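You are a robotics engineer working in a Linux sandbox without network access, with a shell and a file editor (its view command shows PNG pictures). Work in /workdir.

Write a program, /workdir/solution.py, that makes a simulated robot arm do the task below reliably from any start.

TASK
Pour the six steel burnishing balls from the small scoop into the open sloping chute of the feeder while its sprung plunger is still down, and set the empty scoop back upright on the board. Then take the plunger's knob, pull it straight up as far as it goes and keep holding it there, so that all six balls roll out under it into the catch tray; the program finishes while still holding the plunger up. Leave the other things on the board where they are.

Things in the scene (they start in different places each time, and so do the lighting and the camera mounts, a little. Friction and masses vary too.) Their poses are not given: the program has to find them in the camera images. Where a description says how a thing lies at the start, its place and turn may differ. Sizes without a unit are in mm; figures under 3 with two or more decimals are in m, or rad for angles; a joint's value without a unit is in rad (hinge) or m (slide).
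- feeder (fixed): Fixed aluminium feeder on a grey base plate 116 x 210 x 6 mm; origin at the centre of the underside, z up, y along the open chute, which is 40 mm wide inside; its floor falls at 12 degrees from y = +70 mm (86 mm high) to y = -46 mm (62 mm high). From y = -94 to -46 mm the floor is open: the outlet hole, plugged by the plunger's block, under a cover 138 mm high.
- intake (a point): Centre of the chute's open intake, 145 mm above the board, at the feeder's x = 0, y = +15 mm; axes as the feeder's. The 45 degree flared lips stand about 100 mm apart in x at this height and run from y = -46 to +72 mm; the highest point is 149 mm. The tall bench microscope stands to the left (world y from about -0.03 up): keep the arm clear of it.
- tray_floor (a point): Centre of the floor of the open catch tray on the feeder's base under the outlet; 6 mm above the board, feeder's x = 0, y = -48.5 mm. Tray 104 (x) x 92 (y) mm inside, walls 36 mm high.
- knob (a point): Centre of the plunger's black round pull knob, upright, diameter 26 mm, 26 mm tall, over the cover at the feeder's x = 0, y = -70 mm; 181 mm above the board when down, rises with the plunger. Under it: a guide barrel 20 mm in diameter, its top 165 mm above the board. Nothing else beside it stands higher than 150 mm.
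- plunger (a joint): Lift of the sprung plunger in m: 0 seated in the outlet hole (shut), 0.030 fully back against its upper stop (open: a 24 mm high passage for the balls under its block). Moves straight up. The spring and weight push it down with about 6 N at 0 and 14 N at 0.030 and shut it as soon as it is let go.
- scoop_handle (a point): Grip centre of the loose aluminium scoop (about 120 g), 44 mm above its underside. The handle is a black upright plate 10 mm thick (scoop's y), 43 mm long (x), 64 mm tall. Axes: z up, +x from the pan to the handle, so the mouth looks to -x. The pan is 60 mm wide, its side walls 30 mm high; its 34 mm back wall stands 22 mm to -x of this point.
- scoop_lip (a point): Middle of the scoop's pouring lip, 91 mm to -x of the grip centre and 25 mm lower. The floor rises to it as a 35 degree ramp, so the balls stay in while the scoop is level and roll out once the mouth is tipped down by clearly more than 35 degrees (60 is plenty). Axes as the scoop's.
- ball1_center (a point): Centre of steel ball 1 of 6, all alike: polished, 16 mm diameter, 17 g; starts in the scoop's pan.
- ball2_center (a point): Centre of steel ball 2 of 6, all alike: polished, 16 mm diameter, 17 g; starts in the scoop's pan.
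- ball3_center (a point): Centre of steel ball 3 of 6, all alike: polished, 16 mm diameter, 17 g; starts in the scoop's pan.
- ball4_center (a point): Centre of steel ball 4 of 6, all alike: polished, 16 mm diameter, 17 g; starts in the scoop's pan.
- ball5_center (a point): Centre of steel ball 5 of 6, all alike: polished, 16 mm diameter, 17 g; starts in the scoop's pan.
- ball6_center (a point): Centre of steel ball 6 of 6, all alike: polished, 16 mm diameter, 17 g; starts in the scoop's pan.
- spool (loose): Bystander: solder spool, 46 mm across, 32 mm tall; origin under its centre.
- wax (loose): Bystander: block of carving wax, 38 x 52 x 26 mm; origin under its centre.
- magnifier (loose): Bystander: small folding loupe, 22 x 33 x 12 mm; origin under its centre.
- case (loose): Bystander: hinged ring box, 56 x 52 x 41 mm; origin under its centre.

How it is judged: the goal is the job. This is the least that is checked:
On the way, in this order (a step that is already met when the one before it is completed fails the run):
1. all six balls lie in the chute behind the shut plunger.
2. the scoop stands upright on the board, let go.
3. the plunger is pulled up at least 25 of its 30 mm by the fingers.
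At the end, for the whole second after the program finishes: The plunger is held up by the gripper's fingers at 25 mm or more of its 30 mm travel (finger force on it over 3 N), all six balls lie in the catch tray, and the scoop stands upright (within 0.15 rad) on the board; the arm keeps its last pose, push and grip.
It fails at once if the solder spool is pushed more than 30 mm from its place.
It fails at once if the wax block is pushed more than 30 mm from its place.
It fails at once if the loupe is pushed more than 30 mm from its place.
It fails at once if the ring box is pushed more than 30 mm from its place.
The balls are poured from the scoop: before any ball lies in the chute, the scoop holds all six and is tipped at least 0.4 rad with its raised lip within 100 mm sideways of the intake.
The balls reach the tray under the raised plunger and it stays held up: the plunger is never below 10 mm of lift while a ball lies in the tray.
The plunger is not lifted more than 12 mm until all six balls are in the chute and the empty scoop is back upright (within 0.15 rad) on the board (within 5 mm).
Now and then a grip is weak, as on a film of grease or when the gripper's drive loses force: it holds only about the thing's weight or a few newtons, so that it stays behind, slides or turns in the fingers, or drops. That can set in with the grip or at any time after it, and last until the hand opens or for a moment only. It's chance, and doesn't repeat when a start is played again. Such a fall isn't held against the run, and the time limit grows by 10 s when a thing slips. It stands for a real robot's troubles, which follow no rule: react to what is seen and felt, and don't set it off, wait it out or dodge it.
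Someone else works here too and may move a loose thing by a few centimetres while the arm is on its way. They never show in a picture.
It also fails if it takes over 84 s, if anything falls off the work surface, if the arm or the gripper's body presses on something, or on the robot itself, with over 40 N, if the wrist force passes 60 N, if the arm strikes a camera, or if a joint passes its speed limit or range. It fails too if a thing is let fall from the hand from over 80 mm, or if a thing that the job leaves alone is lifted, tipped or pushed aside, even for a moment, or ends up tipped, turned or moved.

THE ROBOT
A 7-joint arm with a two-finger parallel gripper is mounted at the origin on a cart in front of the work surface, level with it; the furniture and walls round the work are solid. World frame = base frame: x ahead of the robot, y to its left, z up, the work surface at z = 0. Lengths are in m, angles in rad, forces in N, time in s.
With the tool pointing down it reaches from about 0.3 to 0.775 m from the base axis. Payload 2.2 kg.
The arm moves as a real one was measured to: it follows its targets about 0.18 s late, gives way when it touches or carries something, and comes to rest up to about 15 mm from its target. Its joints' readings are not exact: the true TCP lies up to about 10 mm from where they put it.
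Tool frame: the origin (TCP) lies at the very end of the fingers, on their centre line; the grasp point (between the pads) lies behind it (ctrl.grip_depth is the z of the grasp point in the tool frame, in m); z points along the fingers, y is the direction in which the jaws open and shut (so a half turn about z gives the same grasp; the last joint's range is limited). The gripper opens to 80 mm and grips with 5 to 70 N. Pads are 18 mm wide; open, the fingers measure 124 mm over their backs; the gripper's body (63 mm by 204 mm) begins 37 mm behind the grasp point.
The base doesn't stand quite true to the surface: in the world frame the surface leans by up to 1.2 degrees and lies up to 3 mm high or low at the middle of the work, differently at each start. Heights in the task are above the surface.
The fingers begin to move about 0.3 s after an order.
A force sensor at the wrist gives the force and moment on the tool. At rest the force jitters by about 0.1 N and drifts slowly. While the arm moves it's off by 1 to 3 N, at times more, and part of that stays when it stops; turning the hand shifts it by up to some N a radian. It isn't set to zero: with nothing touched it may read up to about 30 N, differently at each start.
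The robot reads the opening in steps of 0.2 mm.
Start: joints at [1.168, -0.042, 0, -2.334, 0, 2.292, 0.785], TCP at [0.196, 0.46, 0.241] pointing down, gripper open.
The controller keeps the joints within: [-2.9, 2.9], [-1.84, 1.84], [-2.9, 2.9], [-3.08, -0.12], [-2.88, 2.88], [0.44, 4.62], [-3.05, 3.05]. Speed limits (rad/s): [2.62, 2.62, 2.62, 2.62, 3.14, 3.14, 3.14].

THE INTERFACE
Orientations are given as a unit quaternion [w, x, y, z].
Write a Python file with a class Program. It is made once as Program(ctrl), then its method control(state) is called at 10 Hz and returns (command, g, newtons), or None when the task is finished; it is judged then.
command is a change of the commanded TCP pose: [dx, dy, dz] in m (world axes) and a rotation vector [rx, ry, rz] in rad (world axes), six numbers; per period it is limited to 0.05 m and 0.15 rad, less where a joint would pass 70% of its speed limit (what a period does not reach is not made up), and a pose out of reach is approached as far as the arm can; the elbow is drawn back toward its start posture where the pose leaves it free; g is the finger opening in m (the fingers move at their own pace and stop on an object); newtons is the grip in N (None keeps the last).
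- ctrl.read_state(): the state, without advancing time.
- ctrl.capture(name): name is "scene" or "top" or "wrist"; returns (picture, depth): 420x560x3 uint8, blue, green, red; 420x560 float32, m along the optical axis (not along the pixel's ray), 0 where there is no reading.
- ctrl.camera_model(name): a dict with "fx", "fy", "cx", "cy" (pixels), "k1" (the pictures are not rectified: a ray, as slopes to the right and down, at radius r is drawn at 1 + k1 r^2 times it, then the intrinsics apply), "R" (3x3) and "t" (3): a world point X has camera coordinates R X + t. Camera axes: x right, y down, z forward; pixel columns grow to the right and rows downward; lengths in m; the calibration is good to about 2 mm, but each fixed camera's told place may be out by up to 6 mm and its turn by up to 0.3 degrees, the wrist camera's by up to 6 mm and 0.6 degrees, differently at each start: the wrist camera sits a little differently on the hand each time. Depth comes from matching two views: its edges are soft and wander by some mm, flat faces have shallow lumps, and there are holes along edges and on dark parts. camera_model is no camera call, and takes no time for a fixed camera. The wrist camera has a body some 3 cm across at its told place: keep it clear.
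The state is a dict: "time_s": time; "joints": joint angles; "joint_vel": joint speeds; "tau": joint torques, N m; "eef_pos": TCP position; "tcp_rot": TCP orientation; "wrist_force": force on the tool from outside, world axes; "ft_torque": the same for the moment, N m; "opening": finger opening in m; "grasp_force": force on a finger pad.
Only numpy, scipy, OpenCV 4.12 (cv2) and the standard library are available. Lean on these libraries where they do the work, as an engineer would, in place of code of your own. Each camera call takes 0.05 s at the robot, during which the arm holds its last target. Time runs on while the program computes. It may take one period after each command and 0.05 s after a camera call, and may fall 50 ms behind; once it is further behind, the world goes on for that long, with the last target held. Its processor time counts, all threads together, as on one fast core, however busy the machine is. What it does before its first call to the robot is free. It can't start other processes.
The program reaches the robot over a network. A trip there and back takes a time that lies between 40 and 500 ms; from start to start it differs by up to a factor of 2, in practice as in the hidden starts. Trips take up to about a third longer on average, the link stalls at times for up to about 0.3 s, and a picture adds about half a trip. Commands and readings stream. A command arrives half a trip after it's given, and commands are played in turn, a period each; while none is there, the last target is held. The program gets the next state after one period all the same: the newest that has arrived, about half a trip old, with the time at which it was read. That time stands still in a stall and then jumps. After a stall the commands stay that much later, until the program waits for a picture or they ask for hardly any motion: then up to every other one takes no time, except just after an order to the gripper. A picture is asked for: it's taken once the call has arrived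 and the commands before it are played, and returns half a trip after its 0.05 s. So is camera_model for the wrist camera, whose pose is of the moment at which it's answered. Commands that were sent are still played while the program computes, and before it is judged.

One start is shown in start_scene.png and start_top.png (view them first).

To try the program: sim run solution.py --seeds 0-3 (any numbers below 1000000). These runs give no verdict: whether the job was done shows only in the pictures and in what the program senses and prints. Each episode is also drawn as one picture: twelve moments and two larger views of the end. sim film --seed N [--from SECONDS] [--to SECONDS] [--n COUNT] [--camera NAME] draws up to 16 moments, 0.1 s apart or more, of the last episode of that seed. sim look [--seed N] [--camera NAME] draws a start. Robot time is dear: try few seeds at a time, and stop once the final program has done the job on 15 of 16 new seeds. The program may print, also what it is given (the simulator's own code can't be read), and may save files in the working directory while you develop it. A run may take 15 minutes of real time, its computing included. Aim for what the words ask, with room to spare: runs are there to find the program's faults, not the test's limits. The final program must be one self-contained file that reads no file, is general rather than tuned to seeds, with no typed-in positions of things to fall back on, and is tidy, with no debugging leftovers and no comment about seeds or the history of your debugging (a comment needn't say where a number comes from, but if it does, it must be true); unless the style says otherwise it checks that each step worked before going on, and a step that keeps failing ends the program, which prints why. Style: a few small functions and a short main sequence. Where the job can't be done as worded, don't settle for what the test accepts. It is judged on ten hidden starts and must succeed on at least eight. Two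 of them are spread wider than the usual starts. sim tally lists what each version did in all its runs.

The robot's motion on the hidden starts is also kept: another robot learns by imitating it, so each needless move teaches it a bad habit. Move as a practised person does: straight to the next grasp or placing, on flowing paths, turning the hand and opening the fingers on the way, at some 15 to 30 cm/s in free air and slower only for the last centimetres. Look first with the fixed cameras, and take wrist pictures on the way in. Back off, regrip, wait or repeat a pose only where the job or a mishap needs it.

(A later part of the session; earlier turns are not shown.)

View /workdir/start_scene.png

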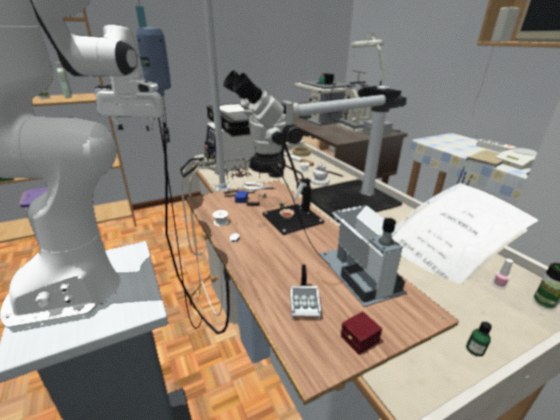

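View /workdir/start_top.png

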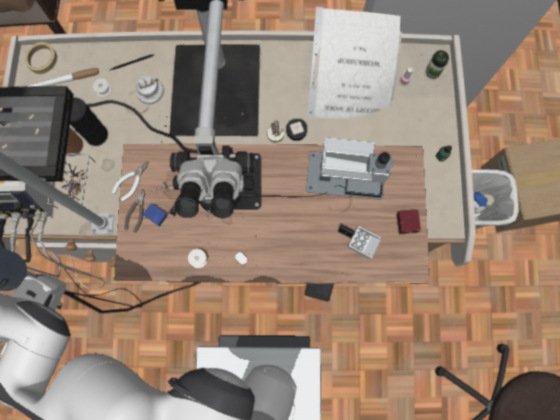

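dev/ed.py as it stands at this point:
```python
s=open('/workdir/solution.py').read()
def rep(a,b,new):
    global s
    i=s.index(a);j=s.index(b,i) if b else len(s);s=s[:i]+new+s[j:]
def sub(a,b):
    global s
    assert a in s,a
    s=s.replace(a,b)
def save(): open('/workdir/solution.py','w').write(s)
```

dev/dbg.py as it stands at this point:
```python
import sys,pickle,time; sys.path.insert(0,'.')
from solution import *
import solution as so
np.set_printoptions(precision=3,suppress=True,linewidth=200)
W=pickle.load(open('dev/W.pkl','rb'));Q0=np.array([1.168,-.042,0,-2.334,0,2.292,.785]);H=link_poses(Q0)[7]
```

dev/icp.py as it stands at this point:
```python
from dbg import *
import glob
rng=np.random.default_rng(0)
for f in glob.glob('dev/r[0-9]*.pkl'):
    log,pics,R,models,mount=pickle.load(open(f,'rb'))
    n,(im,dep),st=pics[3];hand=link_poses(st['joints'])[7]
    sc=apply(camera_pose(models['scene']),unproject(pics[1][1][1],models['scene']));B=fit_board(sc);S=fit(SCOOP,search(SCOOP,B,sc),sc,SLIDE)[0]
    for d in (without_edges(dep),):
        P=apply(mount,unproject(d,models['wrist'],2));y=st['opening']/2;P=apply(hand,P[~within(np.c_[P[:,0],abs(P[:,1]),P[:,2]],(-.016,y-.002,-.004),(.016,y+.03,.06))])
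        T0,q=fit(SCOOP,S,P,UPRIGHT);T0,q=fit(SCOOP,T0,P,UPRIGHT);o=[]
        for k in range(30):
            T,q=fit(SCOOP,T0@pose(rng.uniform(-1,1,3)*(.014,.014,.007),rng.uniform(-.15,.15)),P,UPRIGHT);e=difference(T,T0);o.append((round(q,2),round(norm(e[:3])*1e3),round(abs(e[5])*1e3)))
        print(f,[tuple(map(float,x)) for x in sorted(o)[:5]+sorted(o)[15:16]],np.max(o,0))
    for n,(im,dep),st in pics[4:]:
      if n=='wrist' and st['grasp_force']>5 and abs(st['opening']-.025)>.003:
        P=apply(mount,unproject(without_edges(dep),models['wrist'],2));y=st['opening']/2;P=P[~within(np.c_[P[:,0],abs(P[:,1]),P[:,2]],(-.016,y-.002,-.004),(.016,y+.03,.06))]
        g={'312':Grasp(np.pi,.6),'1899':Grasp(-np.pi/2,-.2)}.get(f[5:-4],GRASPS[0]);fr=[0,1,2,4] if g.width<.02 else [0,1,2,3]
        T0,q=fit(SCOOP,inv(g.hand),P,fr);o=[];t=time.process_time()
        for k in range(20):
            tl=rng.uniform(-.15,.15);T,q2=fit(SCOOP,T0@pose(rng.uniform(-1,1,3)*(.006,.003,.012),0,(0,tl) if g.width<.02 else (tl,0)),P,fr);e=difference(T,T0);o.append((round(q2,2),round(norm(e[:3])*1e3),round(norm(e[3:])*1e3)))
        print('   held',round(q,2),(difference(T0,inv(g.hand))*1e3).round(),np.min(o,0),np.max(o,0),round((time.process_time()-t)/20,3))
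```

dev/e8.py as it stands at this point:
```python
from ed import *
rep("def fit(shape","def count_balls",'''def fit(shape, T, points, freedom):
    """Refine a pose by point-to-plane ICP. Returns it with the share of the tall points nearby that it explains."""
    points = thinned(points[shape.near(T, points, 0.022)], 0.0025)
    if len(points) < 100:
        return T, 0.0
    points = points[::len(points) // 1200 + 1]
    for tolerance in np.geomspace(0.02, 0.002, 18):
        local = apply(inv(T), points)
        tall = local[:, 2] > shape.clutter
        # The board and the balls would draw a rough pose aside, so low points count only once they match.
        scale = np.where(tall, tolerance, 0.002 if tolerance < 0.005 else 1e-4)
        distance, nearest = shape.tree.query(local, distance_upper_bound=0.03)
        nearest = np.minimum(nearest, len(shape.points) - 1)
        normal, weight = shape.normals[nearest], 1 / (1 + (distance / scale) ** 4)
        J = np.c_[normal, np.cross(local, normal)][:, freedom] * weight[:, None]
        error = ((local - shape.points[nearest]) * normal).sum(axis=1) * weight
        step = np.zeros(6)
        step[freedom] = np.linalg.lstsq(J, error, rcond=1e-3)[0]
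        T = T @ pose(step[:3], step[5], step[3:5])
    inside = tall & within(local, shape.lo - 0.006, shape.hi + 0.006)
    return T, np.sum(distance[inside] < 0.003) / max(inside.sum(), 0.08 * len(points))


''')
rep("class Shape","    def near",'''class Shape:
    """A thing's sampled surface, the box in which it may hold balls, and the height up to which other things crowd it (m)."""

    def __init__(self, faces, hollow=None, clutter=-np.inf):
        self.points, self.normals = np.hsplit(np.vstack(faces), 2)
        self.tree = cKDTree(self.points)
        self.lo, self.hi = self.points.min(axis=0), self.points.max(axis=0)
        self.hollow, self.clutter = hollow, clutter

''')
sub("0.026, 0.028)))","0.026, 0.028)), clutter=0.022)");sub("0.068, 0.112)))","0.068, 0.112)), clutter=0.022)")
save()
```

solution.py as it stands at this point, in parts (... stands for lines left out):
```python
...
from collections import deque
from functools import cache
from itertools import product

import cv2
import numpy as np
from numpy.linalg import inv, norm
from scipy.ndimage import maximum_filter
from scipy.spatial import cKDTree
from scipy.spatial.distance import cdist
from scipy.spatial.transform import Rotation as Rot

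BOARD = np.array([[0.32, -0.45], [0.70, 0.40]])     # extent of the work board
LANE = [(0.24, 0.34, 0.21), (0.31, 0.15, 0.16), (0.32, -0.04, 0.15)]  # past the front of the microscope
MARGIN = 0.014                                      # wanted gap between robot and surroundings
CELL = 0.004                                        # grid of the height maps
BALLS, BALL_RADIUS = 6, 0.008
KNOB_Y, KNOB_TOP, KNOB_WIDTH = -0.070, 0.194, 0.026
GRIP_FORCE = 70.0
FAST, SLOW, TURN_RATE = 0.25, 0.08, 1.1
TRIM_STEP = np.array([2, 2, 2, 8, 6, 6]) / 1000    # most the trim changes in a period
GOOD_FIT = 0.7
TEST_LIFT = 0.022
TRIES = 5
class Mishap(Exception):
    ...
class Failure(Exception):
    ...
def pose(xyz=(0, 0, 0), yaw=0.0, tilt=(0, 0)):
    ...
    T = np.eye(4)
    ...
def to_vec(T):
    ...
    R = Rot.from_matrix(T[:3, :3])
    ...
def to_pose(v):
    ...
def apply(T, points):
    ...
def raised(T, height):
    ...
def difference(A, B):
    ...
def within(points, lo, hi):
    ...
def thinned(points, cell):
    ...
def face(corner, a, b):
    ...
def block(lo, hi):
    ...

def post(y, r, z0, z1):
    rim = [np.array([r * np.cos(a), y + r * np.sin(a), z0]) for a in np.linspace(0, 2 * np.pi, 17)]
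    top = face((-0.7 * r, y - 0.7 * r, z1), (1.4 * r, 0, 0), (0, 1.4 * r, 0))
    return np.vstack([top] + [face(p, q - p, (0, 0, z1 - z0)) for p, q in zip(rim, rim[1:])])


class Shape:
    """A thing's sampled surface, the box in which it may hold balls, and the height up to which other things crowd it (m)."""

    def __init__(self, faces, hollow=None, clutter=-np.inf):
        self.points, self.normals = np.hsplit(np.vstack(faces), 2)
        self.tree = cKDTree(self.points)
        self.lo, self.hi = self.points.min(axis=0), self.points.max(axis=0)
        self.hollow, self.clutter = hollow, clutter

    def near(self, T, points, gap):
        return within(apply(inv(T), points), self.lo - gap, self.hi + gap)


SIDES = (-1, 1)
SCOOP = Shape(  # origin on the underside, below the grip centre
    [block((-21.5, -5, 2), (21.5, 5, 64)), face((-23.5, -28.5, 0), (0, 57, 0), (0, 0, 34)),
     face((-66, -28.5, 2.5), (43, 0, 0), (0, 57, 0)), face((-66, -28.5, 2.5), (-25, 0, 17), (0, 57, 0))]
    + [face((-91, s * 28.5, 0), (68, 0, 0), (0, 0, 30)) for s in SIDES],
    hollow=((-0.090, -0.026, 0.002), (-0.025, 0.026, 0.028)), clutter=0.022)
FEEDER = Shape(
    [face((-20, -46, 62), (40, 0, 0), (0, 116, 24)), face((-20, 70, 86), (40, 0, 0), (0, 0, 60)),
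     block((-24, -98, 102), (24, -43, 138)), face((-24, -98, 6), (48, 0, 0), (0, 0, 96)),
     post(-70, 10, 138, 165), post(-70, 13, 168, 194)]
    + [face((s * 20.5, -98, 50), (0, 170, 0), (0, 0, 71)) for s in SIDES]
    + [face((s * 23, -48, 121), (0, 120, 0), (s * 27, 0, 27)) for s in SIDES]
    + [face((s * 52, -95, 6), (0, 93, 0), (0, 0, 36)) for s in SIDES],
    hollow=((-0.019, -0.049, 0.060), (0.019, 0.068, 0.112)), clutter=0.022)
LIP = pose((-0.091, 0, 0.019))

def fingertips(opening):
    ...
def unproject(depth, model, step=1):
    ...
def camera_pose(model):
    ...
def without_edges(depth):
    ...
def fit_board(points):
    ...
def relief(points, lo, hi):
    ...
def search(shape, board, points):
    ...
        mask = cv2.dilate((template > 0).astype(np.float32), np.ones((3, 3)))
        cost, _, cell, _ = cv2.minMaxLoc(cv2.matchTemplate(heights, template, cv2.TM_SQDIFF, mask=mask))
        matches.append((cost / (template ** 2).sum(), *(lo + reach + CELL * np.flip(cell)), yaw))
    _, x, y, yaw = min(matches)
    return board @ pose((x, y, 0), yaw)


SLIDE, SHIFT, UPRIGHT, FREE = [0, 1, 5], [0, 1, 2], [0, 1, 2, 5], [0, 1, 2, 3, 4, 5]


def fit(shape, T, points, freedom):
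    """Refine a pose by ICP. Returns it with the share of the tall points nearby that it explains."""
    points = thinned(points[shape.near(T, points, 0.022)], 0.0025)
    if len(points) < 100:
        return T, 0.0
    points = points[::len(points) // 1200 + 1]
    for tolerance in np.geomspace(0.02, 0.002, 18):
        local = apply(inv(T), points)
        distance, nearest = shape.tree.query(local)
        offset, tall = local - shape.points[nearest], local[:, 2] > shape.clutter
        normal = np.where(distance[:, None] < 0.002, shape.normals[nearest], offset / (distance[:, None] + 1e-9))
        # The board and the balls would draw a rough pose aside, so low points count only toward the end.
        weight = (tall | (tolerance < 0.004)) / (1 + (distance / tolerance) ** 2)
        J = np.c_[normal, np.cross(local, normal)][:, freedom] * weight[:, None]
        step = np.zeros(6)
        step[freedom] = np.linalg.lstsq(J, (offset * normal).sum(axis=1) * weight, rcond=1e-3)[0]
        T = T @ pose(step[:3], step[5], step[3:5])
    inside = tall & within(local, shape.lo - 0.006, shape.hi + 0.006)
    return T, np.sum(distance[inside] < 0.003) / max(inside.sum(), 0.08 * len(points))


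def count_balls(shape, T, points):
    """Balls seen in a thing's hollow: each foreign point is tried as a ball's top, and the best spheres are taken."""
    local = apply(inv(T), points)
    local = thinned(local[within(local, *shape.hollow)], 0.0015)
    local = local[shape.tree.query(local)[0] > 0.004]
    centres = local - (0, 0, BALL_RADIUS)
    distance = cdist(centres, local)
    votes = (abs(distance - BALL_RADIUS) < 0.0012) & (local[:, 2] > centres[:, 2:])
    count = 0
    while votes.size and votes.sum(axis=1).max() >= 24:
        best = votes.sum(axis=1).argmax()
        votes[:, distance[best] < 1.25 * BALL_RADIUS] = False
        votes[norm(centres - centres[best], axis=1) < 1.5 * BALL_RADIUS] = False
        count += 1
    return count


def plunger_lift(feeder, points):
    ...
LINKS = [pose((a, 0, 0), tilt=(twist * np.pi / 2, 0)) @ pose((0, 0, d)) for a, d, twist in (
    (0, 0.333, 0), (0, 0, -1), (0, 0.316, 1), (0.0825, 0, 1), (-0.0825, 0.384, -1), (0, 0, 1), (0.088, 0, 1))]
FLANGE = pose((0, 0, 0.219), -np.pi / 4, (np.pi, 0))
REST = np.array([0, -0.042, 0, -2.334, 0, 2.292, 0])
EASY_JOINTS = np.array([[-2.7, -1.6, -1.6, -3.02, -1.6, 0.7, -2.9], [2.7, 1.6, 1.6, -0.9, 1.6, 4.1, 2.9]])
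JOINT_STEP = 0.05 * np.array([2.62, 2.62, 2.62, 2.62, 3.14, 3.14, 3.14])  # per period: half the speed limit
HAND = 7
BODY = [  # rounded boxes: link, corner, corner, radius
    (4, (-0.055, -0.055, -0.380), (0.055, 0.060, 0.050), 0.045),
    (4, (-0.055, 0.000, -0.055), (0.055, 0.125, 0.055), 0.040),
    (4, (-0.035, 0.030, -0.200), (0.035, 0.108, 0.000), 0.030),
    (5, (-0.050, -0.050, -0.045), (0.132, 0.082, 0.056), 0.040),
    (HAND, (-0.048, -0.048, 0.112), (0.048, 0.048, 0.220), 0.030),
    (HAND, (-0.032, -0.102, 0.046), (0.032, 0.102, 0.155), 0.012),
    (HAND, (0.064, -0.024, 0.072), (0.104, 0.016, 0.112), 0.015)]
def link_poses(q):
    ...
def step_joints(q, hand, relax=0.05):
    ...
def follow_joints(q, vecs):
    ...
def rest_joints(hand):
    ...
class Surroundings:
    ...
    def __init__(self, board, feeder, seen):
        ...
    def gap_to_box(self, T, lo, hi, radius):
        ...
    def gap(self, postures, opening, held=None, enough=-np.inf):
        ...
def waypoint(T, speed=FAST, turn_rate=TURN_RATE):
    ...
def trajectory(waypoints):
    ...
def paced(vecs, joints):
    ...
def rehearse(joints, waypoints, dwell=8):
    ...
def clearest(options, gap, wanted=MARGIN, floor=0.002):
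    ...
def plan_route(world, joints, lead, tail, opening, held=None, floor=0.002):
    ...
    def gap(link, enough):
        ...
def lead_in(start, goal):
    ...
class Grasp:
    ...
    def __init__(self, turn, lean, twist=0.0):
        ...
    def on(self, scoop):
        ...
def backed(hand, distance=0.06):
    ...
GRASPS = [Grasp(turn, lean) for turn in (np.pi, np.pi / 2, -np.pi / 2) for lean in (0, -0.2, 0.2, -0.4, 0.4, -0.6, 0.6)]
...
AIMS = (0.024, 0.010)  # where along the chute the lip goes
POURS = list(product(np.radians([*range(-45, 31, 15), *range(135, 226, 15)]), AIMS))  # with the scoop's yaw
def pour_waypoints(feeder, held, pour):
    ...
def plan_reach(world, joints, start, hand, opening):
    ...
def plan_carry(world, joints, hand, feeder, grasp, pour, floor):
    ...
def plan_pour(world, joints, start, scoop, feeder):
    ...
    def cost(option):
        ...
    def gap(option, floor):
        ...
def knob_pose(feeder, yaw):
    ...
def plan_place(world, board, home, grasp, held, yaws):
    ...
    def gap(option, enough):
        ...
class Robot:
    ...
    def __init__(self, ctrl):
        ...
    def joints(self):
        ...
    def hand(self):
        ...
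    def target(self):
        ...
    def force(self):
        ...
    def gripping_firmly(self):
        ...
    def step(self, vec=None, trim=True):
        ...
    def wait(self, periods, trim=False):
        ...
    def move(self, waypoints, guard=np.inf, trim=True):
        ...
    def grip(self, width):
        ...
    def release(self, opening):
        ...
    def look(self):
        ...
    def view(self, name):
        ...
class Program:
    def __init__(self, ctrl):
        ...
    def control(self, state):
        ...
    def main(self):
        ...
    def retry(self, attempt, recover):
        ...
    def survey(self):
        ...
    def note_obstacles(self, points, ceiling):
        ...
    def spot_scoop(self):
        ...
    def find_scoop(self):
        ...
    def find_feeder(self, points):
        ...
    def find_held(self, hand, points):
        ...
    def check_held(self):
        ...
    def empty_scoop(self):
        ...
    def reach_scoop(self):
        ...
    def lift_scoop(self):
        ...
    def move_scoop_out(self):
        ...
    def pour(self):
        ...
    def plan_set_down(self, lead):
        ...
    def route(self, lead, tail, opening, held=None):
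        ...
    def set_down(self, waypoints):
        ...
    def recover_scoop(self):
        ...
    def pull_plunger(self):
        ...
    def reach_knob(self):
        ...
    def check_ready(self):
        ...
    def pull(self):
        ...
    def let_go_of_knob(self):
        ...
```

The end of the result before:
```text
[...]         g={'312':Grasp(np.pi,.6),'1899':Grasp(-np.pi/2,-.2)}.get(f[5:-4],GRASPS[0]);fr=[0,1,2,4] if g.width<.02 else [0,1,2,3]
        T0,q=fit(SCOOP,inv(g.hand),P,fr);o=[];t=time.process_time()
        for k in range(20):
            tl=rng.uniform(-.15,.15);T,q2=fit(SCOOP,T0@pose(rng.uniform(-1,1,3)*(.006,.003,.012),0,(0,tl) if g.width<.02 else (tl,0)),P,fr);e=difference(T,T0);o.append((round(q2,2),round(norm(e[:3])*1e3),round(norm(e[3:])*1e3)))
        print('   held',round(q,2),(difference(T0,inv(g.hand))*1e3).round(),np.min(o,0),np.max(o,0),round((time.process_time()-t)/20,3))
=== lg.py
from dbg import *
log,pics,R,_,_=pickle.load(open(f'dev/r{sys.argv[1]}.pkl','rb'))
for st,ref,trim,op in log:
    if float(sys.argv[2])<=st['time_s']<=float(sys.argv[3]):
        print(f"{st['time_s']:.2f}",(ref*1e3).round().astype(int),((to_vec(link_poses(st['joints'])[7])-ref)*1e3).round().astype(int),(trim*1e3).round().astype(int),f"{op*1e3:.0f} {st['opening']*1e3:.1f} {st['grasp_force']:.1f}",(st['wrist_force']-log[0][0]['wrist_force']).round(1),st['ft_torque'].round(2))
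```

```bash
cd /workdir && export OMP_NUM_THREADS=1 OPENBLAS_NUM_THREADS=1 && cat > dev/e10.py <<'E'
from ed import *
rep("def fit(shape","def count_balls",'''def fit(shape, T, points, freedom):
    """Refine a pose by ICP. Returns it with the share of the tall points nearby that it explains."""
    points = thinned(points[shape.near(T, points, 0.022)], 0.0025)
    if len(points) < 100:
        return T, 0.0
    points = points[::len(points) // 1200 + 1]
    damping = np.diag([0.1, 0.1, 0.1, 0.01, 0.01, 0.01])[:, freedom]
    for tolerance in np.geomspace(0.015, 0.002, 20):
        local = apply(inv(T), points)
        distance, nearest = shape.tree.query(local)
        offset, tall = local - shape.points[nearest], local[:, 2] > shape.clutter
        normal = np.where(distance[:, None] < 0.002, shape.normals[nearest], offset / (distance[:, None] + 1e-9))
        # The board and the balls would draw a rough pose aside, so low points count only toward the end.
        weight = (tall | (tolerance < 0.004)) / (1 + (distance / tolerance) ** 2)
        J = np.c_[normal, np.cross(local, normal)][:, freedom] * weight[:, None]
        J = np.vstack([J, damping * norm(weight) * DAMP])
        step = np.zeros(6)
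        step[freedom] = np.linalg.lstsq(J, np.r_[(offset * normal).sum(axis=1) * weight, np.zeros(6)], rcond=None)[0]
        T = T @ pose(step[:3], step[5], step[3:5])
    inside = tall & within(local, shape.lo - 0.006, shape.hi + 0.006)
    return T, np.sum(distance[inside] < 0.003) / max(inside.sum(), 0.08 * len(points))


''')
sub("TRIES = 5\n","TRIES = 5\nimport os;DAMP=float(os.environ.get('D',1))\n")
save()
E
cd dev && python3 e10.py && cd .. && for d in 0.5 1 2 4; do echo D $d; D=$d python3 dev/icp.py; done
```

```text
D 0.5
dev/r9465.pkl [(0.28, 12.0, 41.0), (0.29, 13.0, 26.0), (0.29, 13.0, 40.0), (0.29, 26.0, 48.0), (0.32, 22.0, 34.0), (0.98, 0.0, 5.0)] [ 1. 26. 48.]
   held 1.0 [ 3. -0.  0.  0. -1. -0.] [0.21 0.   0.  ] [  1.  58. 176.] 0.05
   held 1.0 [ 3. -1.  1.  0. -1.  0.] [0.38 0.   0.  ] [  1.  56. 210.] 0.049
   held 0.98 [ 3. -0.  0. -0.  2.  0.] [0.3 0.  0. ] [  1.  54. 186.] 0.035
dev/r312.pkl [(0.04, 67.0, 24.0), (0.23, 46.0, 49.0), (0.33, 22.0, 118.0), (0.33, 22.0, 120.0), (0.34, 13.0, 90.0), (0.98, 0.0, 2.0)] [  0.99  67.   124.  ]
   held 0.99 [  4.   0.  -5.   0. -46.   0.] [0.42 0.   0.  ] [ 1. 15. 66.] 0.039
dev/r1899.pkl [(0.58, 20.0, 95.0), (0.64, 13.0, 109.0), (0.71, 1.0, 7.0), (0.72, 0.0, 4.0), (0.72, 2.0, 110.0), (0.78, 1.0, 2.0)] [  1.  20. 144.]
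   held 0.91 [-5.  2. 10.  0.  8. -0.] [0.58 3.   3.  ] [ 1. 20. 66.] 0.033
   held 0.99 [-4.  2. -1.  0.  2. -0.] [0.34 0.   1.  ] [  1.  29. 174.] 0.031
   held 1.0 [-4.  1. -1.  0.  0. -0.] [0.1 0.  0. ] [  1.  43. 209.] 0.026
   held 1.0 [-4.  1. -1.  0.  2. -0.] [0.62 0.   0.  ] [  1.  31. 107.] 0.022
dev/r4284.pkl [(0.2, 20.0, 52.0), (0.24, 25.0, 23.0), (0.26, 13.0, 46.0), (0.36, 13.0, 41.0), (0.97, 0.0, 2.0), (0.99, 0.0, 1.0)] [ 1. 25. 52.]
   held 1.0 [ 1. -0. -1. -0.  7. -0.] [1. 0. 0.] [1. 1. 2.] 0.049
   held 1.0 [ 1. -0. -1. -0.  3. -0.] [0.53 0.   0.  ] [ 1. 13.  9.] 0.047
   held 1.0 [-4. -0. -1. -0. 83. -0.] [0.31 0.   1.  ] [ 1. 25. 21.] 0.031
D 1
dev/r9465.pkl [(0.26, 13.0, 41.0), (0.29, 22.0, 66.0), (0.31, 13.0, 21.0), (0.32, 14.0, 29.0), (0.34, 12.0, 19.0), (0.99, 0.0, 2.0)] [ 1. 22. 66.]
   held 1.0 [ 3. -0.  0.  0. -1.  0.] [0.24 0.   0.  ] [  1.  56. 200.] 0.037
   held 1.0 [ 3. -1.  1.  0. -1. -0.] [0.29 0.   0.  ] [  1.  56. 203.] 0.033
   held 0.98 [ 3. -0.  0. -0.  2.  0.] [0.35 0.   0.  ] [  1.  54. 188.] 0.025
dev/r312.pkl [(0.29, 12.0, 72.0), (0.32, 21.0, 106.0), (0.37, 19.0, 96.0), (0.48, 12.0, 8.0), (0.52, 11.0, 3.0), (0.98, 0.0, 3.0)] [  1.  21. 106.]
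   held 1.0 [  4.   0.  -5.   0. -43.   0.] [0.43 0.   0.  ] [  1.  15. 125.] 0.03
dev/r1899.pkl [(0.66, 2.0, 67.0), (0.68, 13.0, 57.0), (0.72, 1.0, 5.0), (0.73, 1.0, 8.0), (0.74, 0.0, 0.0), (0.77, 0.0, 0.0)] [  1.  13. 130.]
   held 0.99 [-6.  1.  7.  0. 13. -0.] [0.52 0.   0.  ] [  1.  23. 150.] 0.046
   held 0.99 [-4.  2. -1.  0.  2. -0.] [0.57 0.   0.  ] [  1.  32. 170.] 0.039
   held 1.0 [-4.  1. -1.  0.  0. -0.] [0.62 0.   0.  ] [  1.  24. 217.] 0.032
   held 1.0 [-4.  1. -1.  0.  2. -0.] [0.49 0.   0.  ] [ 1. 29. 78.] 0.025
dev/r4284.pkl [(0.25, 12.0, 26.0), (0.28, 12.0, 8.0), (0.35, 9.0, 43.0), (0.97, 0.0, 3.0), (0.97, 0.0, 5.0), (0.99, 0.0, 2.0)] [ 1. 12. 43.]
   held 1.0 [ 1. -0. -1. -0.  7. -0.] [0.38 0.   0.  ] [ 1. 13. 21.] 0.056
   held 1.0 [ 1. -0. -1. -0.  3. -0.] [0.52 0.   0.  ] [ 1. 12. 30.] 0.051
   held 1.0 [-4.  0. -1. -0. 83. -0.] [0.36 0.   0.  ] [ 1. 21. 49.] 0.042
D 2
dev/r9465.pkl [(0.25, 13.0, 40.0), (0.42, 9.0, 22.0), (0.44, 12.0, 30.0), (0.46, 11.0, 37.0), (0.46, 11.0, 49.0), (0.98, 1.0, 19.0)] [ 1. 13. 49.]
   held 1.0 [ 3. -0.  0.  0. -1. -0.] [0.21 0.   0.  ] [  1.  53. 187.] 0.054
   held 1.0 [ 3. -1.  1.  0. -1.  0.] [0.34 0.   0.  ] [  1.  51. 198.] 0.051
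   held 0.98 [ 3. -0.  0. -0.  2. -0.] [0.36 0.   0.  ] [  1.  52. 175.] 0.038
dev/r312.pkl [(0.32, 11.0, 79.0), (0.33, 13.0, 76.0), (0.36, 12.0, 81.0), (0.41, 13.0, 98.0), (0.52, 11.0, 6.0), (0.98, 0.0, 6.0)] [ 1. 13. 98.]
   held 1.0 [  3.   0.  -4.   0. -28.   0.] [0.46 1.   0.  ] [ 1. 11. 81.] 0.045
dev/r1899.pkl [(0.66, 13.0, 88.0), (0.71, 1.0, 4.0), (0.72, 1.0, 2.0), (0.73, 0.0, 3.0), (0.74, 0.0, 0.0), (0.77, 0.0, 9.0)] [  1.  13. 140.]
   held 0.98 [-6.  2.  7.  0. 31. -0.] [ 0.51  0.   10.  ] [  1.  24. 191.] 0.031
   held 0.99 [-4.  2. -1.  0.  3. -0.] [0.6 0.  0. ] [  1.  31. 188.] 0.039
   held 1.0 [-4.  1. -1.  0.  1. -0.] [0.66 0.   0.  ] [ 1. 28. 89.] 0.037
   held 1.0 [-4.  1. -1.  0.  2. -0.] [0.55 0.   0.  ] [  1.  31. 116.] 0.033
dev/r4284.pkl [(0.35, 13.0, 73.0), (0.84, 4.0, 55.0), (0.97, 0.0, 1.0), (0.97, 0.0, 3.0), (0.97, 0.0, 4.0), (0.99, 0.0, 7.0)] [ 1. 13. 73.]
   held 1.0 [ 1. -0. -1. -0.  5.  0.] [0.34 0.   1.  ] [ 1. 11. 35.] 0.049
   held 1.0 [ 1. -0. -2. -0.  2. -0.] [0.56 0.   0.  ] [ 1. 11. 46.] 0.047
   held 1.0 [-3.  0. -2. -0. 72. -0.] [0.37 0.   2.  ] [ 1. 17. 83.] 0.04
D 4
dev/r9465.pkl [(0.56, 9.0, 3.0), (0.88, 3.0, 27.0), (0.88, 4.0, 74.0), (0.92, 4.0, 38.0), (0.92, 5.0, 40.0), (0.98, 3.0, 42.0)] [ 1.  9. 74.]
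   held 1.0 [ 3. -1.  1. -0.  1.  0.] [0.19 0.   6.  ] [ 1. 23. 94.] 0.054
   held 1.0 [ 3. -1.  1. -0.  2.  0.] [0.3 0.  0. ] [  1.  24. 118.] 0.05
   held 0.98 [ 3. -0.  0. -0.  3. -0.] [0.3 0.  0. ] [  1.  26. 101.] 0.039
dev/r312.pkl [(0.39, 14.0, 10.0), (0.5, 10.0, 8.0), (0.54, 10.0, 35.0), (0.77, 6.0, 84.0), (0.8, 6.0, 83.0), (0.98, 0.0, 5.0)] [ 1. 14. 84.]
   held 0.98 [ 2.  0. -3.  0. -5.  0.] [0.47 1.   5.  ] [  1.  12. 143.] 0.03
dev/r1899.pkl [(0.69, 3.0, 4.0), (0.7, 3.0, 2.0), (0.71, 1.0, 1.0), (0.73, 0.0, 3.0), (0.73, 3.0, 2.0), (0.76, 2.0, 2.0)] [  1.   9. 139.]
   held 0.62 [ 2.  2.  5.  0. 48. -0.] [0.41 1.   4.  ] [  1.  24. 123.] 0.048
   held 0.99 [-4.  2. -1.  0.  0. -0.] [0.46 0.   0.  ] [  1.  28. 124.] 0.042
   held 1.0 [-4.  1. -1. -0. -1.  0.] [0.87 0.   0.  ] [ 1. 14. 57.] 0.041
   held 1.0 [-4.  1. -1. -0. -1.  0.] [0.85 0.   1.  ] [ 1. 21. 46.] 0.039
dev/r4284.pkl [(0.85, 4.0, 59.0), (0.93, 2.0, 35.0), (0.95, 1.0, 14.0), (0.95, 1.0, 22.0), (0.96, 0.0, 7.0), (0.98, 1.0, 19.0)] [ 1.  5. 66.]
   held 1.0 [ 1. -0. -1. -0.  4. -0.] [0.34 0.   3.  ] [ 1. 11. 81.] 0.034
   held 1.0 [ 1. -0. -2. -0.  0. -0.] [0.57 0.   0.  ] [  1.  12. 104.] 0.037
   held 0.98 [-2. -0. -4. -0. 35.  0.] [0.48 0.   6.  ] [ 1. 14. 66.] 0.035
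```

```bash
cd /workdir && export OMP_NUM_THREADS=1 OPENBLAS_NUM_THREADS=1 && cat > dev/e11.py <<'E'
from ed import *
sub("import os;DAMP=float(os.environ.get('D',1))\n","")
sub("import maximum_filter","import distance_transform_edt, map_coordinates, maximum_filter")
rep("class Shape:","SIDES = (-1, 1)",'''class Shape:
    """A thing's sampled surface and the box in which it may hold balls (m)."""

    def __init__(self, faces, hollow=None):
        self.points, self.normals = np.hsplit(np.vstack(faces), 2)
        self.tree, self.hollow = cKDTree(self.points), hollow
        self.lo, self.hi = self.points.min(axis=0), self.points.max(axis=0)
        empty = np.ones(self.voxels(self.hi + 0.01).astype(int), bool)
        empty[tuple(self.voxels(self.points).round().astype(int).T)] = False
        self.field = np.minimum(distance_transform_edt(empty, 0.002), 0.006)

    def voxels(self, points):
        return (points - self.lo + 0.008) / 0.002

    def misfit(self, points):
        """Distance of points from the surface, coarse and capped."""
        return map_coordinates(self.field, self.voxels(points).T, order=0, mode="nearest").T

    def near(self, T, points, gap):
        return within(apply(inv(T), points), self.lo - gap, self.hi + gap)


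''')
sub(", clutter=0.022)",")");
rep("SLIDE, SHIFT, UPRIGHT, FREE","def count_balls",'''# How far a pose may be out along and about its own axes, in steps of 4 mm and 0.07 rad.
SLIDE, SHIFT, UPRIGHT = (3, 3, 0, 0, 0, 2), (2, 2, 2, 0, 0, 0), (4, 4, 2, 0, 0, 2)
BY_FACES, BY_ENDS = (3, 1, 4, 0, 2, 0), (1, 3, 4, 2, 0, 0)


def fit(shape, T, points, freedom):
    """Refine a pose on a lattice, then by ICP. Returns it with the share of the points in its box that it explains."""
    points = thinned(points[shape.near(T, points, 0.022)], 0.0025)
    if len(points) < 100:
        return T, 0.0
    points = points[::len(points) // 1200 + 1]
    steps = np.array(list(product(*(range(-n, n + 1) for n in freedom)))) * np.repeat((0.004, 0.07), 3)
    tried = (apply(inv(T), points[::5]) - steps[:, None, :3]) @ Rot.from_rotvec(steps[:, 3:]).as_matrix()
    step, free = steps[shape.misfit(tried).sum(axis=1).argmin()], np.flatnonzero(freedom)
    for tolerance in np.geomspace(0.004, 0.0015, 8):
        T = T @ pose(step[:3], step[5], step[3:5])
        local = apply(inv(T), points)
        distance, nearest = shape.tree.query(local)
        normal, weight = shape.normals[nearest], 1 / (1 + (distance / tolerance) ** 4)
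        J = np.c_[normal, np.cross(local, normal)][:, free] * weight[:, None]
        step[free] = np.linalg.lstsq(J, ((local - shape.points[nearest]) * normal).sum(axis=1) * weight, rcond=1e-3)[0]
    inside = within(local, shape.lo + (-0.006, -0.006, 0.022), shape.hi + 0.006)  # above the board and the scoop's balls
    return T, np.sum(distance[inside] < 0.003) / max(inside.sum(), 0.08 * len(points))


''')
save()
E
cd dev && python3 e11.py && cd .. && sed -i 's/fr=\[0,1,2,4\] if g.width<.02 else \[0,1,2,3\]/fr=BY_FACES if g.width<.02 else BY_ENDS/' dev/icp.py && python3 dev/icp.py
```

```text
dev/r9465.pkl [(0.98, 0.0, 2.0), (0.98, 0.0, 2.0), (0.98, 0.0, 2.0), (0.98, 0.0, 3.0), (0.98, 0.0, 3.0), (0.99, 0.0, 2.0)] [ 1.  1. 20.]
   held 1.0 [ 3.  0.  0.  0. -1.  0.] [0.94 0.   0.  ] [1. 2. 8.] 0.048
   held 1.0 [ 3. -0.  0.  0. -1. -0.] [0.95 0.   0.  ] [1. 1. 4.] 0.046
   held 0.94 [ 3. -1.  0. -0.  1.  0.] [0.91 0.   0.  ] [0.96 0.   5.  ] 0.034
dev/r312.pkl [(0.98, 0.0, 3.0), (0.98, 0.0, 4.0), (0.98, 0.0, 4.0), (0.98, 0.0, 4.0), (0.98, 0.0, 4.0), (0.99, 0.0, 1.0)] [ 0.99  1.   12.  ]
   held 0.97 [  4.   1.  -5.   0. -51.   0.] [0.96 0.   0.  ] [0.99 1.   5.  ] 0.024
dev/r1899.pkl [(0.72, 10.0, 12.0), (0.74, 10.0, 24.0), (0.98, 1.0, 2.0), (0.98, 1.0, 2.0), (0.98, 1.0, 2.0), (0.99, 1.0, 3.0)] [ 1. 10. 24.]
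   held 0.99 [-6.  2.  7.  0. 11. -0.] [0.95 0.   0.  ] [1. 4. 5.] 0.043
   held 0.99 [-4.  1. -1. -0. -1.  0.] [1. 0. 0.] [1. 1. 4.] 0.039
   held 1.0 [-4.  1. -1.  0.  0. -0.] [1. 0. 0.] [1. 0. 3.] 0.035
   held 1.0 [-4.  1. -1.  0.  2. -0.] [1. 0. 0.] [1. 0. 4.] 0.034
dev/r4284.pkl [(0.97, 0.0, 0.0), (0.97, 0.0, 3.0), (0.97, 0.0, 4.0), (0.97, 0.0, 6.0), (0.97, 0.0, 7.0), (0.99, 0.0, 1.0)] [ 1.  1. 10.]
   held 0.95 [ 1. -1. -1. -0.  7. -0.] [0.87 0.   0.  ] [0.97 0.   2.  ] 0.046
   held 0.91 [ 1. -1. -1. -0.  4.  0.] [0.89 0.   0.  ] [1. 1. 3.] 0.045
   held 1.0 [-4.  0. -1. -0. 82.  0.] [0.97 0.   0.  ] [1. 2. 6.] 0.04
```

```bash
cd /workdir && export OMP_NUM_THREADS=1 OPENBLAS_NUM_THREADS=1 && cat dev/cap.py; head -30 dev/off.py; cat dev/pg.py; cat dev/id.py
```

```text
import numpy as np, pickle, time, os
class Program:
    def __init__(s, ctrl):
        s.c=ctrl
        d={}
        st=ctrl.read_state()
        for n in ['scene','top','wrist']:
            d[n]=(ctrl.capture(n), ctrl.camera_model(n))
        d['st']=st
        i=0
        while os.path.exists(f'/workdir/dev/c{i}.pkl'): i+=1
        pickle.dump(d,open(f'/workdir/dev/c{i}.pkl','wb'))
    def control(s,st): return None
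import sys,pickle,time; sys.path.insert(0,'.')
from solution import *
np.set_printoptions(precision=3,suppress=True,linewidth=200)
log,pics=pickle.load(open('dev/x1.pkl','rb'))
for name,n,_,m,st in []:
    print(name,st['joints'],solve_joints(link_poses(st['joints'])[7]))
O=[]
for i in range(40):
    d=pickle.load(open(f'dev/c{i}.pkl','rb'));(im,dep),m=d['wrist'];H=link_poses(d['st']['joints'])[7]
    P=apply(inv(H)@camera_pose(m),unproject(dep,m,2));T,q=fit(fingertips(d['st']['opening']),np.eye(4),P,SHIFT);O.append([*T[:3,3]*1000,q])
O=np.array(O);print(O.mean(0),O.std(0),O.min(0),O.max(0),O[:4])
W=[]
for i in range(40):
    d=pickle.load(open(f'dev/c{i}.pkl','rb'));t0=time.process_time();cl=[];ob=[]
    for n in('scene','top'):
        (im,dep),m=d[n];C=camera_pose(m);cl.append(apply(C,unproject(dep,m)));ob.append(apply(C,unproject(without_edges(dep),m,2)))
    B=fit_board(cl[0]);P=cl[0]
    P=np.vstack([apply(B@inv(fit_board(c)),c) for c in cl]);ob=np.vstack([apply(B@inv(fit_board(c)),c) for c in ob])
    F,qf=fit(FEEDER,search(FEEDER,B,P),P,SLIDE);S,qs=fit(SCOOP,search(SCOOP,B,P),P,SLIDE)
    ob=ob[within(apply(inv(B),ob),(.33,-.6,.015),(.85,.25,.6))&~FEEDER.near(F,ob,.025)&~SCOOP.near(S,ob,.015)]
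    w=Surroundings(B,F,ob);t1=time.process_time();H=link_poses(d['st']['joints'])[7];W.append((B,F,S,ob))
    print(i,to_vec(S)[[0,1,3]],to_vec(F)[[0,1,3]],f'{qs:.2f} {qf:.2f}',len(w.points),end=' ')
    try:
        g,p=plan_pour(w,S,F,H);t2=time.process_time();held=inv(g.hand);pp=pour_poses(F,held,p)
        print('G',to_vec(g.hand)[[3,5]],np.degrees(p[0]).round(),p[1],'gaps',np.round(w.gap(g.poses(S),g.opening)*1e3),np.round(w.gap(pp,g.width,held)*1e3),end=' ')
        r=plan_route(w,H,g.poses(S)[0],g.opening,lane=LANE);t3=time.process_time()
        print(len(r),np.round(w.gap(map(to_pose,r),g.opening,joined=True)*1e3),end=' ')
        r=plan_route(w,raised(g.poses(S)[1],.025),pp[0],g.width,held);t4=time.process_time()
        print(len(r),np.round(w.gap(map(to_pose,r),g.width,held,joined=True)*1e3),'t',np.diff([t0,t1,t2,t3,t4]).round(2))
    except Failure as e:print(e)
from dbg import *
w=Surroundings(np.eye(4),np.eye(4),np.zeros((0,3)));w.points=FEEDER.points;w.tree=FEEDER.tree;w.berth=np.zeros(len(w.points))
for p in POURS[:10]:
    V=[waypoint(T,.1,.45) for T in pour_poses(np.eye(4),np.eye(4),p)]
    print(np.degrees(p[0]).round(),p[1],np.array([w.gap_to_box(to_pose(v),SCOOP.lo,(.022,.03,.03),.002)*1e3 for v in trajectory(V)[::2]]).round())
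log,pics,R,models,mount=pickle.load(open('dev/r4184.pkl','rb'))
for n,(im,dep),st in pics:
    if n=='wrist' and 9<st['opening']*1e3<11:
        P=apply(mount,unproject(dep,models['wrist'],2));y=st['opening']/2;P=P[~within(np.c_[P[:,0],abs(P[:,1]),P[:,2]],(-.016,y-.002,-.004),(.016,y+.03,.06))]
        T0=inv(GRASPS[0].hand);o=[]
        for sw in(0,.15,.3,-.15):
            pv=pose((0,0,.05));T,q=fit(SCOOP,T0@pv@pose(tilt=(0,-sw))@inv(pv),P,FREE);o+=[round(float(q),2),(difference(T,T0)[[0,2,4]]*1e3).round()]
        print(round(st['time_s'],1),*o)
from dbg import *
import glob
def jac(q):
    l=link_poses(q);a=l[:7,:3,2];return np.hstack([np.cross(a,l[7,:3,3]-l[:7,:3,3]),a]).T
Wt=np.array([1,1,1,.2,.2,.2]);AA=[];BB=[]
for f in glob.glob('dev/r[0-9]*.pkl'):
  log=pickle.load(open(f,'rb'))[0];t=np.array([l[0]['time_s'] for l in log]);A=[];b=[]
  for k in range(8,len(log)-1):
    if abs(t[k]-t[k-7]-.7)>.04 or abs(t[k+1]-t[k]-.1)>.03:continue
    st=log[k][0]
    if abs(st['opening']-.025)<.002:continue
    q=st['joints'];qd=(log[k+1][0]['joints']-log[k-1][0]['joints'])/(t[k+1]-t[k-1]);qdd=(log[k+1][0]['joint_vel']-log[k-1][0]['joint_vel'])/(t[k+1]-t[k-1])
    if abs(qd).max()<.03:continue
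    J=jac(q)*Wt[:,None];e=difference(to_pose(log[k-3][1]+log[k-3][2]),link_poses(q)[7])*Wt
    A.append(np.hstack([J*qd,J*np.tanh(qd/.02)]));b.append(e)
  A=np.vstack(A);b=np.hstack(b);c=np.linalg.lstsq(A,b,rcond=None)[0];print(f,c[:7],c[7:],np.std(b).round(4),np.std(b-A@c).round(4));AA.append(A);BB.append(b)
A=np.vstack(AA);b=np.hstack(BB);c=np.linalg.lstsq(A,b,rcond=None)[0];print(c[:7],c[7:],np.std(b).round(4),np.std(b-A@c).round(4))
```

```bash
cd /workdir && export OMP_NUM_THREADS=1 OPENBLAS_NUM_THREADS=1 && cat > dev/sv.py <<'E'
from dbg import *
for i in range(40):
    d=pickle.load(open(f'dev/c{i}.pkl','rb'));(im,dep),m=d['wrist'];H=link_poses(d['st']['joints'])[7];t=time.process_time()
    P=apply(inv(H)@camera_pose(m),unproject(dep,m,2));T,q=fit(fingertips(d['st']['opening']),np.eye(4),P,SHIFT)
    cl=[apply(camera_pose(d[n][1]),unproject(d[n][0][1],d[n][1])) for n in('scene','top')]
    B=fit_board(cl[0]);P=np.vstack([apply(B@inv(fit_board(c)),c) for c in cl])
    F,qf=fit(FEEDER,search(FEEDER,B,P),cl[0],SLIDE);S,qs=fit(SCOOP,search(SCOOP,B,P),cl[0],SLIDE)
    print(i,(T[:3,3]*1e3).round(1),f'{q:.2f} F {qf:.2f} S {qs:.2f}',(difference(F,W[i][1])*1e3).round()[[0,1,5]],(difference(S,W[i][2])*1e3).round()[[0,1,5]],round(time.process_time()-t,2))
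E
python3 dev/sv.py
```

```text
0 [-1.6  3.8  0.1] 0.67 F 0.78 S 0.79 [ -1.   0. -22.] [-0. -1.  3.] 0.59
1 [ 1.1 -0.6  2.1] 0.63 F 0.73 S 0.83 [ -1.   0. -35.] [ 1. -0. -3.] 0.54
2 [-4.  -0.6 -1. ] 0.66 F 0.76 S 0.58 [-1. -0.  8.] [   4.   -7. -137.] 0.57
3 [-2.5 -2.6  1.4] 0.63 F 0.71 S 0.82 [ -2.   1. -17.] [ 0. -0.  8.] 0.57
4 [ 0.9 -2.3  3.2] 0.64 F 0.77 S 0.74 [ -1.  -0. -32.] [0. 1. 7.] 0.6
5 [ 4.2 -1.7 -4. ] 0.53 F 0.78 S 0.75 [ -1.  -0. -13.] [ 0. -1.  3.] 0.46
6 [ 1.  -0.4 -5.6] 0.58 F 0.77 S 0.74 [ -1.  -0. -24.] [ 0. -0.  9.] 0.51
7 [ 0.5  1.7 -0. ] 0.65 F 0.76 S 0.85 [ -2.  -0. -20.] [-1. -0. -8.] 0.61
8 [-3.6  3.2 -3. ] 0.57 F 0.75 S 0.66 [ -0.  -0. -26.] [  7.  -6. -22.] 0.5
9 [-4.1 -1.4 -2.4] 0.62 F 0.71 S 0.79 [  1.   0. -35.] [  6.   1. 124.] 0.56
10 [ 0.6 -2.5  0.5] 0.63 F 0.75 S 0.78 [ -1.   0. -48.] [-3.  1. -5.] 0.58
11 [-1.1  2.3  0.2] 0.65 F 0.76 S 0.58 [-0. -0. -7.] [ 3. -2. 11.] 0.55
12 [ 3.  -0.   2.3] 0.68 F 0.78 S 0.84 [ -1.  -0. -25.] [ 2. -0.  8.] 0.56
13 [ 0.6 -2.9  2. ] 0.64 F 0.78 S 0.54 [ -1.   0. -20.] [   3.   -9. -128.] 0.5
14 [2.7 5.  2.9] 0.67 F 0.78 S 0.83 [ -1.  -1. -16.] [  1.   0. -12.] 0.43
15 [-1.7 -1.9  0.4] 0.67 F 0.75 S 0.85 [ -1.   0. -41.] [ 1. -1.  6.] 0.41
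16 [3.8 1.  2.2] 0.64 F 0.75 S 0.69 [ -1.   0. -19.] [ 0. -2.  2.] 0.46
17 [-2.4 -1.1  3.3] 0.68 F 0.76 S 0.68 [ -0.   0. -37.] [ -5.  -7. 124.] 0.61
18 [-1.9  0.9  2.5] 0.70 F 0.75 S 0.83 [ -1.   0. -30.] [  1.  -0. -26.] 0.47
19 [-1.4  2.8 -0.4] 0.63 F 0.74 S 0.69 [-6.  1. 33.] [ -1.  -1. -11.] 0.52
20 [ 1.  -0.7  1.1] 0.66 F 0.77 S 0.54 [ -1.  -0. -10.] [ -6. -14. 101.] 0.52
21 [ 2.7 -0.   0.2] 0.66 F 0.77 S 0.75 [ -2.  -0. -13.] [ 1. -0.  5.] 0.53
22 [-1.7 -0.9 -2.5] 0.64 F 0.69 S 0.78 [-2.  0. -7.] [-3.  5. 87.] 0.59
23 [ 0.  -0.5  4.4] 0.64 F 0.76 S 0.70 [ -3.   0. -19.] [ 3. -1. 27.] 0.58
24 [-3.7  0.7  1.8] 0.62 F 0.76 S 0.84 [  0.  -1. -28.] [ 0. -0. -2.] 0.59
25 [-2.6  3.1 -0.4] 0.65 F 0.74 S 0.78 [ -2.   0. -20.] [ 0.  1. 23.] 0.59
26 [ 5.1  4.2 -2.8] 0.52 F 0.77 S 0.84 [ -1.  -0. -28.] [ 0. -0. 11.] 0.6
27 [ 0.5 -3.4 -2.9] 0.63 F 0.78 S 0.68 [ -1.   0. -27.] [-1.  0. -2.] 0.57
28 [ 3.1  2.6 -2.9] 0.55 F 0.69 S 0.72 [-2. -1. -6.] [ -1.  -1. -10.] 0.56
29 [-2.3 -0.9  2.3] 0.65 F 0.76 S 0.60 [ -0.   0. -28.] [-2. -1. 77.] 0.42
30 [-3.6 -0.8 -2.7] 0.63 F 0.71 S 0.36 [  1.  -0. -45.] [-10. -10. 105.] 0.59
31 [ 3.6 -4.  -0.3] 0.66 F 0.73 S 0.83 [-2.  0. -7.] [ 1. -2. 18.] 0.56
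32 [1.2 0.2 2. ] 0.64 F 0.76 S 0.83 [ -2.   0. -14.] [  3.  -2. -16.] 0.6
33 [ 5.9 -0.5 -2.4] 0.57 F 0.74 S 0.81 [ -1.  -0. -13.] [-0.  1.  4.] 0.58
34 [-3.3 -1.8 -3.5] 0.63 F 0.77 S 0.71 [ -1.  -1. -10.] [ 1.  1. -7.] 0.57
35 [-3.   2.6  0.3] 0.66 F 0.76 S 0.80 [  0.   0. -23.] [  2.   0. -23.] 0.56
36 [-1.7  1.6 -4.6] 0.62 F 0.73 S 0.80 [ -1.  -0. -28.] [-0.  0. -7.] 0.57
37 [ 0.6 -2.6 -3.8] 0.63 F 0.70 S 0.62 [ -0.   0. -45.] [  3.  -9. 105.] 0.61
38 [-1.7 -1.2  1.6] 0.59 F 0.75 S 0.83 [ -1.  -0. -21.] [ 1. -1.  4.] 0.61
39 [ 2.8 -2.9 -1.4] 0.64 F 0.77 S 0.85 [ -1.   0. -28.] [  2.  -0. -12.] 0.61
```

```bash
cd /workdir && export OMP_NUM_THREADS=1 OPENBLAS_NUM_THREADS=1 && cat > dev/e12.py <<'E'
from ed import *
sub('''    """A thing's sampled surface and the box in which it may hold balls (m)."""

    def __init__(self, faces, hollow=None):''','''    """A thing's sampled surface, the box in which it may hold balls, and the height up to which others crowd it (m)."""

    def __init__(self, faces, hollow=None, clutter=-0.006):''')
sub("self.tree, self.hollow = cKDTree(self.points), hollow","self.tree, self.hollow, self.clutter = cKDTree(self.points), hollow, clutter")
sub("0.026, 0.028)))","0.026, 0.028)), clutter=0.022)");sub("0.068, 0.112)))","0.068, 0.112)), clutter=0.022)")
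sub("within(local, shape.lo + (-0.006, -0.006, 0.022), shape.hi + 0.006)  # above the board and the scoop's balls","within(local, [*shape.lo[:2] - 0.006, shape.clutter], shape.hi + 0.006)")
save()
E
cd dev; python3 e12.py; cd ..; cat > dev/sv2.py <<'E'
from dbg import *
import glob
for f in glob.glob('dev/r[0-9]*.pkl'):
    log,pics,R,models,mount=pickle.load(open(f,'rb'))
    cl=[apply(camera_pose(models[n]),unproject(fn(pics[i][1][1]),models[n])) for fn in (lambda d:d,without_edges) for i,n in((1,'scene'),(2,'top'))]
    B=fit_board(cl[0]);cl=[apply(B@inv(fit_board(c)),c) for c in cl];P=np.vstack(cl[:2])
    def wp(k):
        n,(im,dep),st=pics[k];hand=link_poses(st['joints'])[7];P=apply(mount,unproject(without_edges(dep),models['wrist'],2));y=st['opening']/2
        return apply(hand,P[~within(np.c_[P[:,0],abs(P[:,1]),P[:,2]],(-.016,y-.002,-.004),(.016,y+.03,.06))])
    for sh,k in((SCOOP,3),(FEEDER,-1)):
        if pics[k][0]!='wrist':continue
        T0=search(sh,B,P);o=[fit(sh,T0,c,SLIDE) for c in (*cl,P,np.vstack(cl[2:]))];Tw,q=fit(sh,o[0][0],wp(k),UPRIGHT)
        print(f,round(q,2),*[f'{(difference(T,Tw)[[0,1,5]]*1e3).round()} {s:.2f}' for T,s in o])
E
python3 dev/sv2.py; python3 dev/sv.py | cut -c1-28 | head -12
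```

```text
dev/r9465.pkl 0.99 [-9.  4. 37.] 0.80 [ -22.   11. -245.] 0.33 [-9.  3. 38.] 0.87 [-17.   7.  -0.] 0.43 [-19.   5.  52.] 0.48 [ -15.    9. -169.] 0.59
dev/r9465.pkl 0.96 [-10.   8. -29.] 0.77 [-12.   5. -63.] 0.50 [-10.   8. -34.] 0.81 [-13.   1. -51.] 0.59 [-10.   8. -25.] 0.65 [-11.   8. -25.] 0.74
dev/r312.pkl 0.99 [-7. 11. 26.] 0.76 [ 3.  6. 47.] 0.32 [-5. 12. 39.] 0.85 [ 1. 11. 32.] 0.23 [  2.   5. -90.] 0.57 [-5. 12. 35.] 0.60
dev/r1899.pkl 0.98 [ -6.   1. -20.] 0.71 [   7.    9. -232.] 0.07 [ -6.   1. -17.] 0.78 [ -18.    9. -212.] 0.18 [-16.   3. -71.] 0.56 [ -14.    2. -127.] 0.49
dev/r1899.pkl 0.96 [ -8.   5. -15.] 0.78 [ -9.   5. -36.] 0.56 [-8.  5. -9.] 0.79 [ -8.   3. -28.] 0.62 [ -8.   5. -17.] 0.68 [ -8.   5. -17.] 0.76
dev/r4284.pkl 0.99 [-6.  1. 12.] 0.69 [-11.  -0.  25.] 0.37 [-6.  1. 18.] 0.83 [-14.  -2.  38.] 0.32 [-16.   1. -56.] 0.46 [-15.   0. -44.] 0.61
dev/r4284.pkl 0.97 [ -7.   7. -27.] 0.74 [ -5.   5. -24.] 0.58 [ -8.   6. -22.] 0.78 [ -5.   4. -25.] 0.64 [ -7.   7. -37.] 0.66 [ -6.   6. -26.] 0.68
0 [-1.6  3.8  0.1] 0.83 F 0.
1 [ 1.1 -0.6  2.1] 0.81 F 0.
2 [-4.  -0.6 -1. ] 0.81 F 0.
3 [-2.5 -2.6  1.4] 0.80 F 0.
4 [ 0.9 -2.3  3.2] 0.82 F 0.
5 [ 4.2 -1.7 -4. ] 0.74 F 0.
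6 [ 1.  -0.4 -5.6] 0.78 F 0.
7 [ 0.5  1.7 -0. ] 0.79 F 0.
8 [-3.6  3.2 -3. ] 0.79 F 0.
9 [-4.1 -1.4 -2.4] 0.80 F 0.
10 [ 0.6 -2.5  0.5] 0.79 F 0
11 [-1.1  2.3  0.2] 0.81 F 0
```

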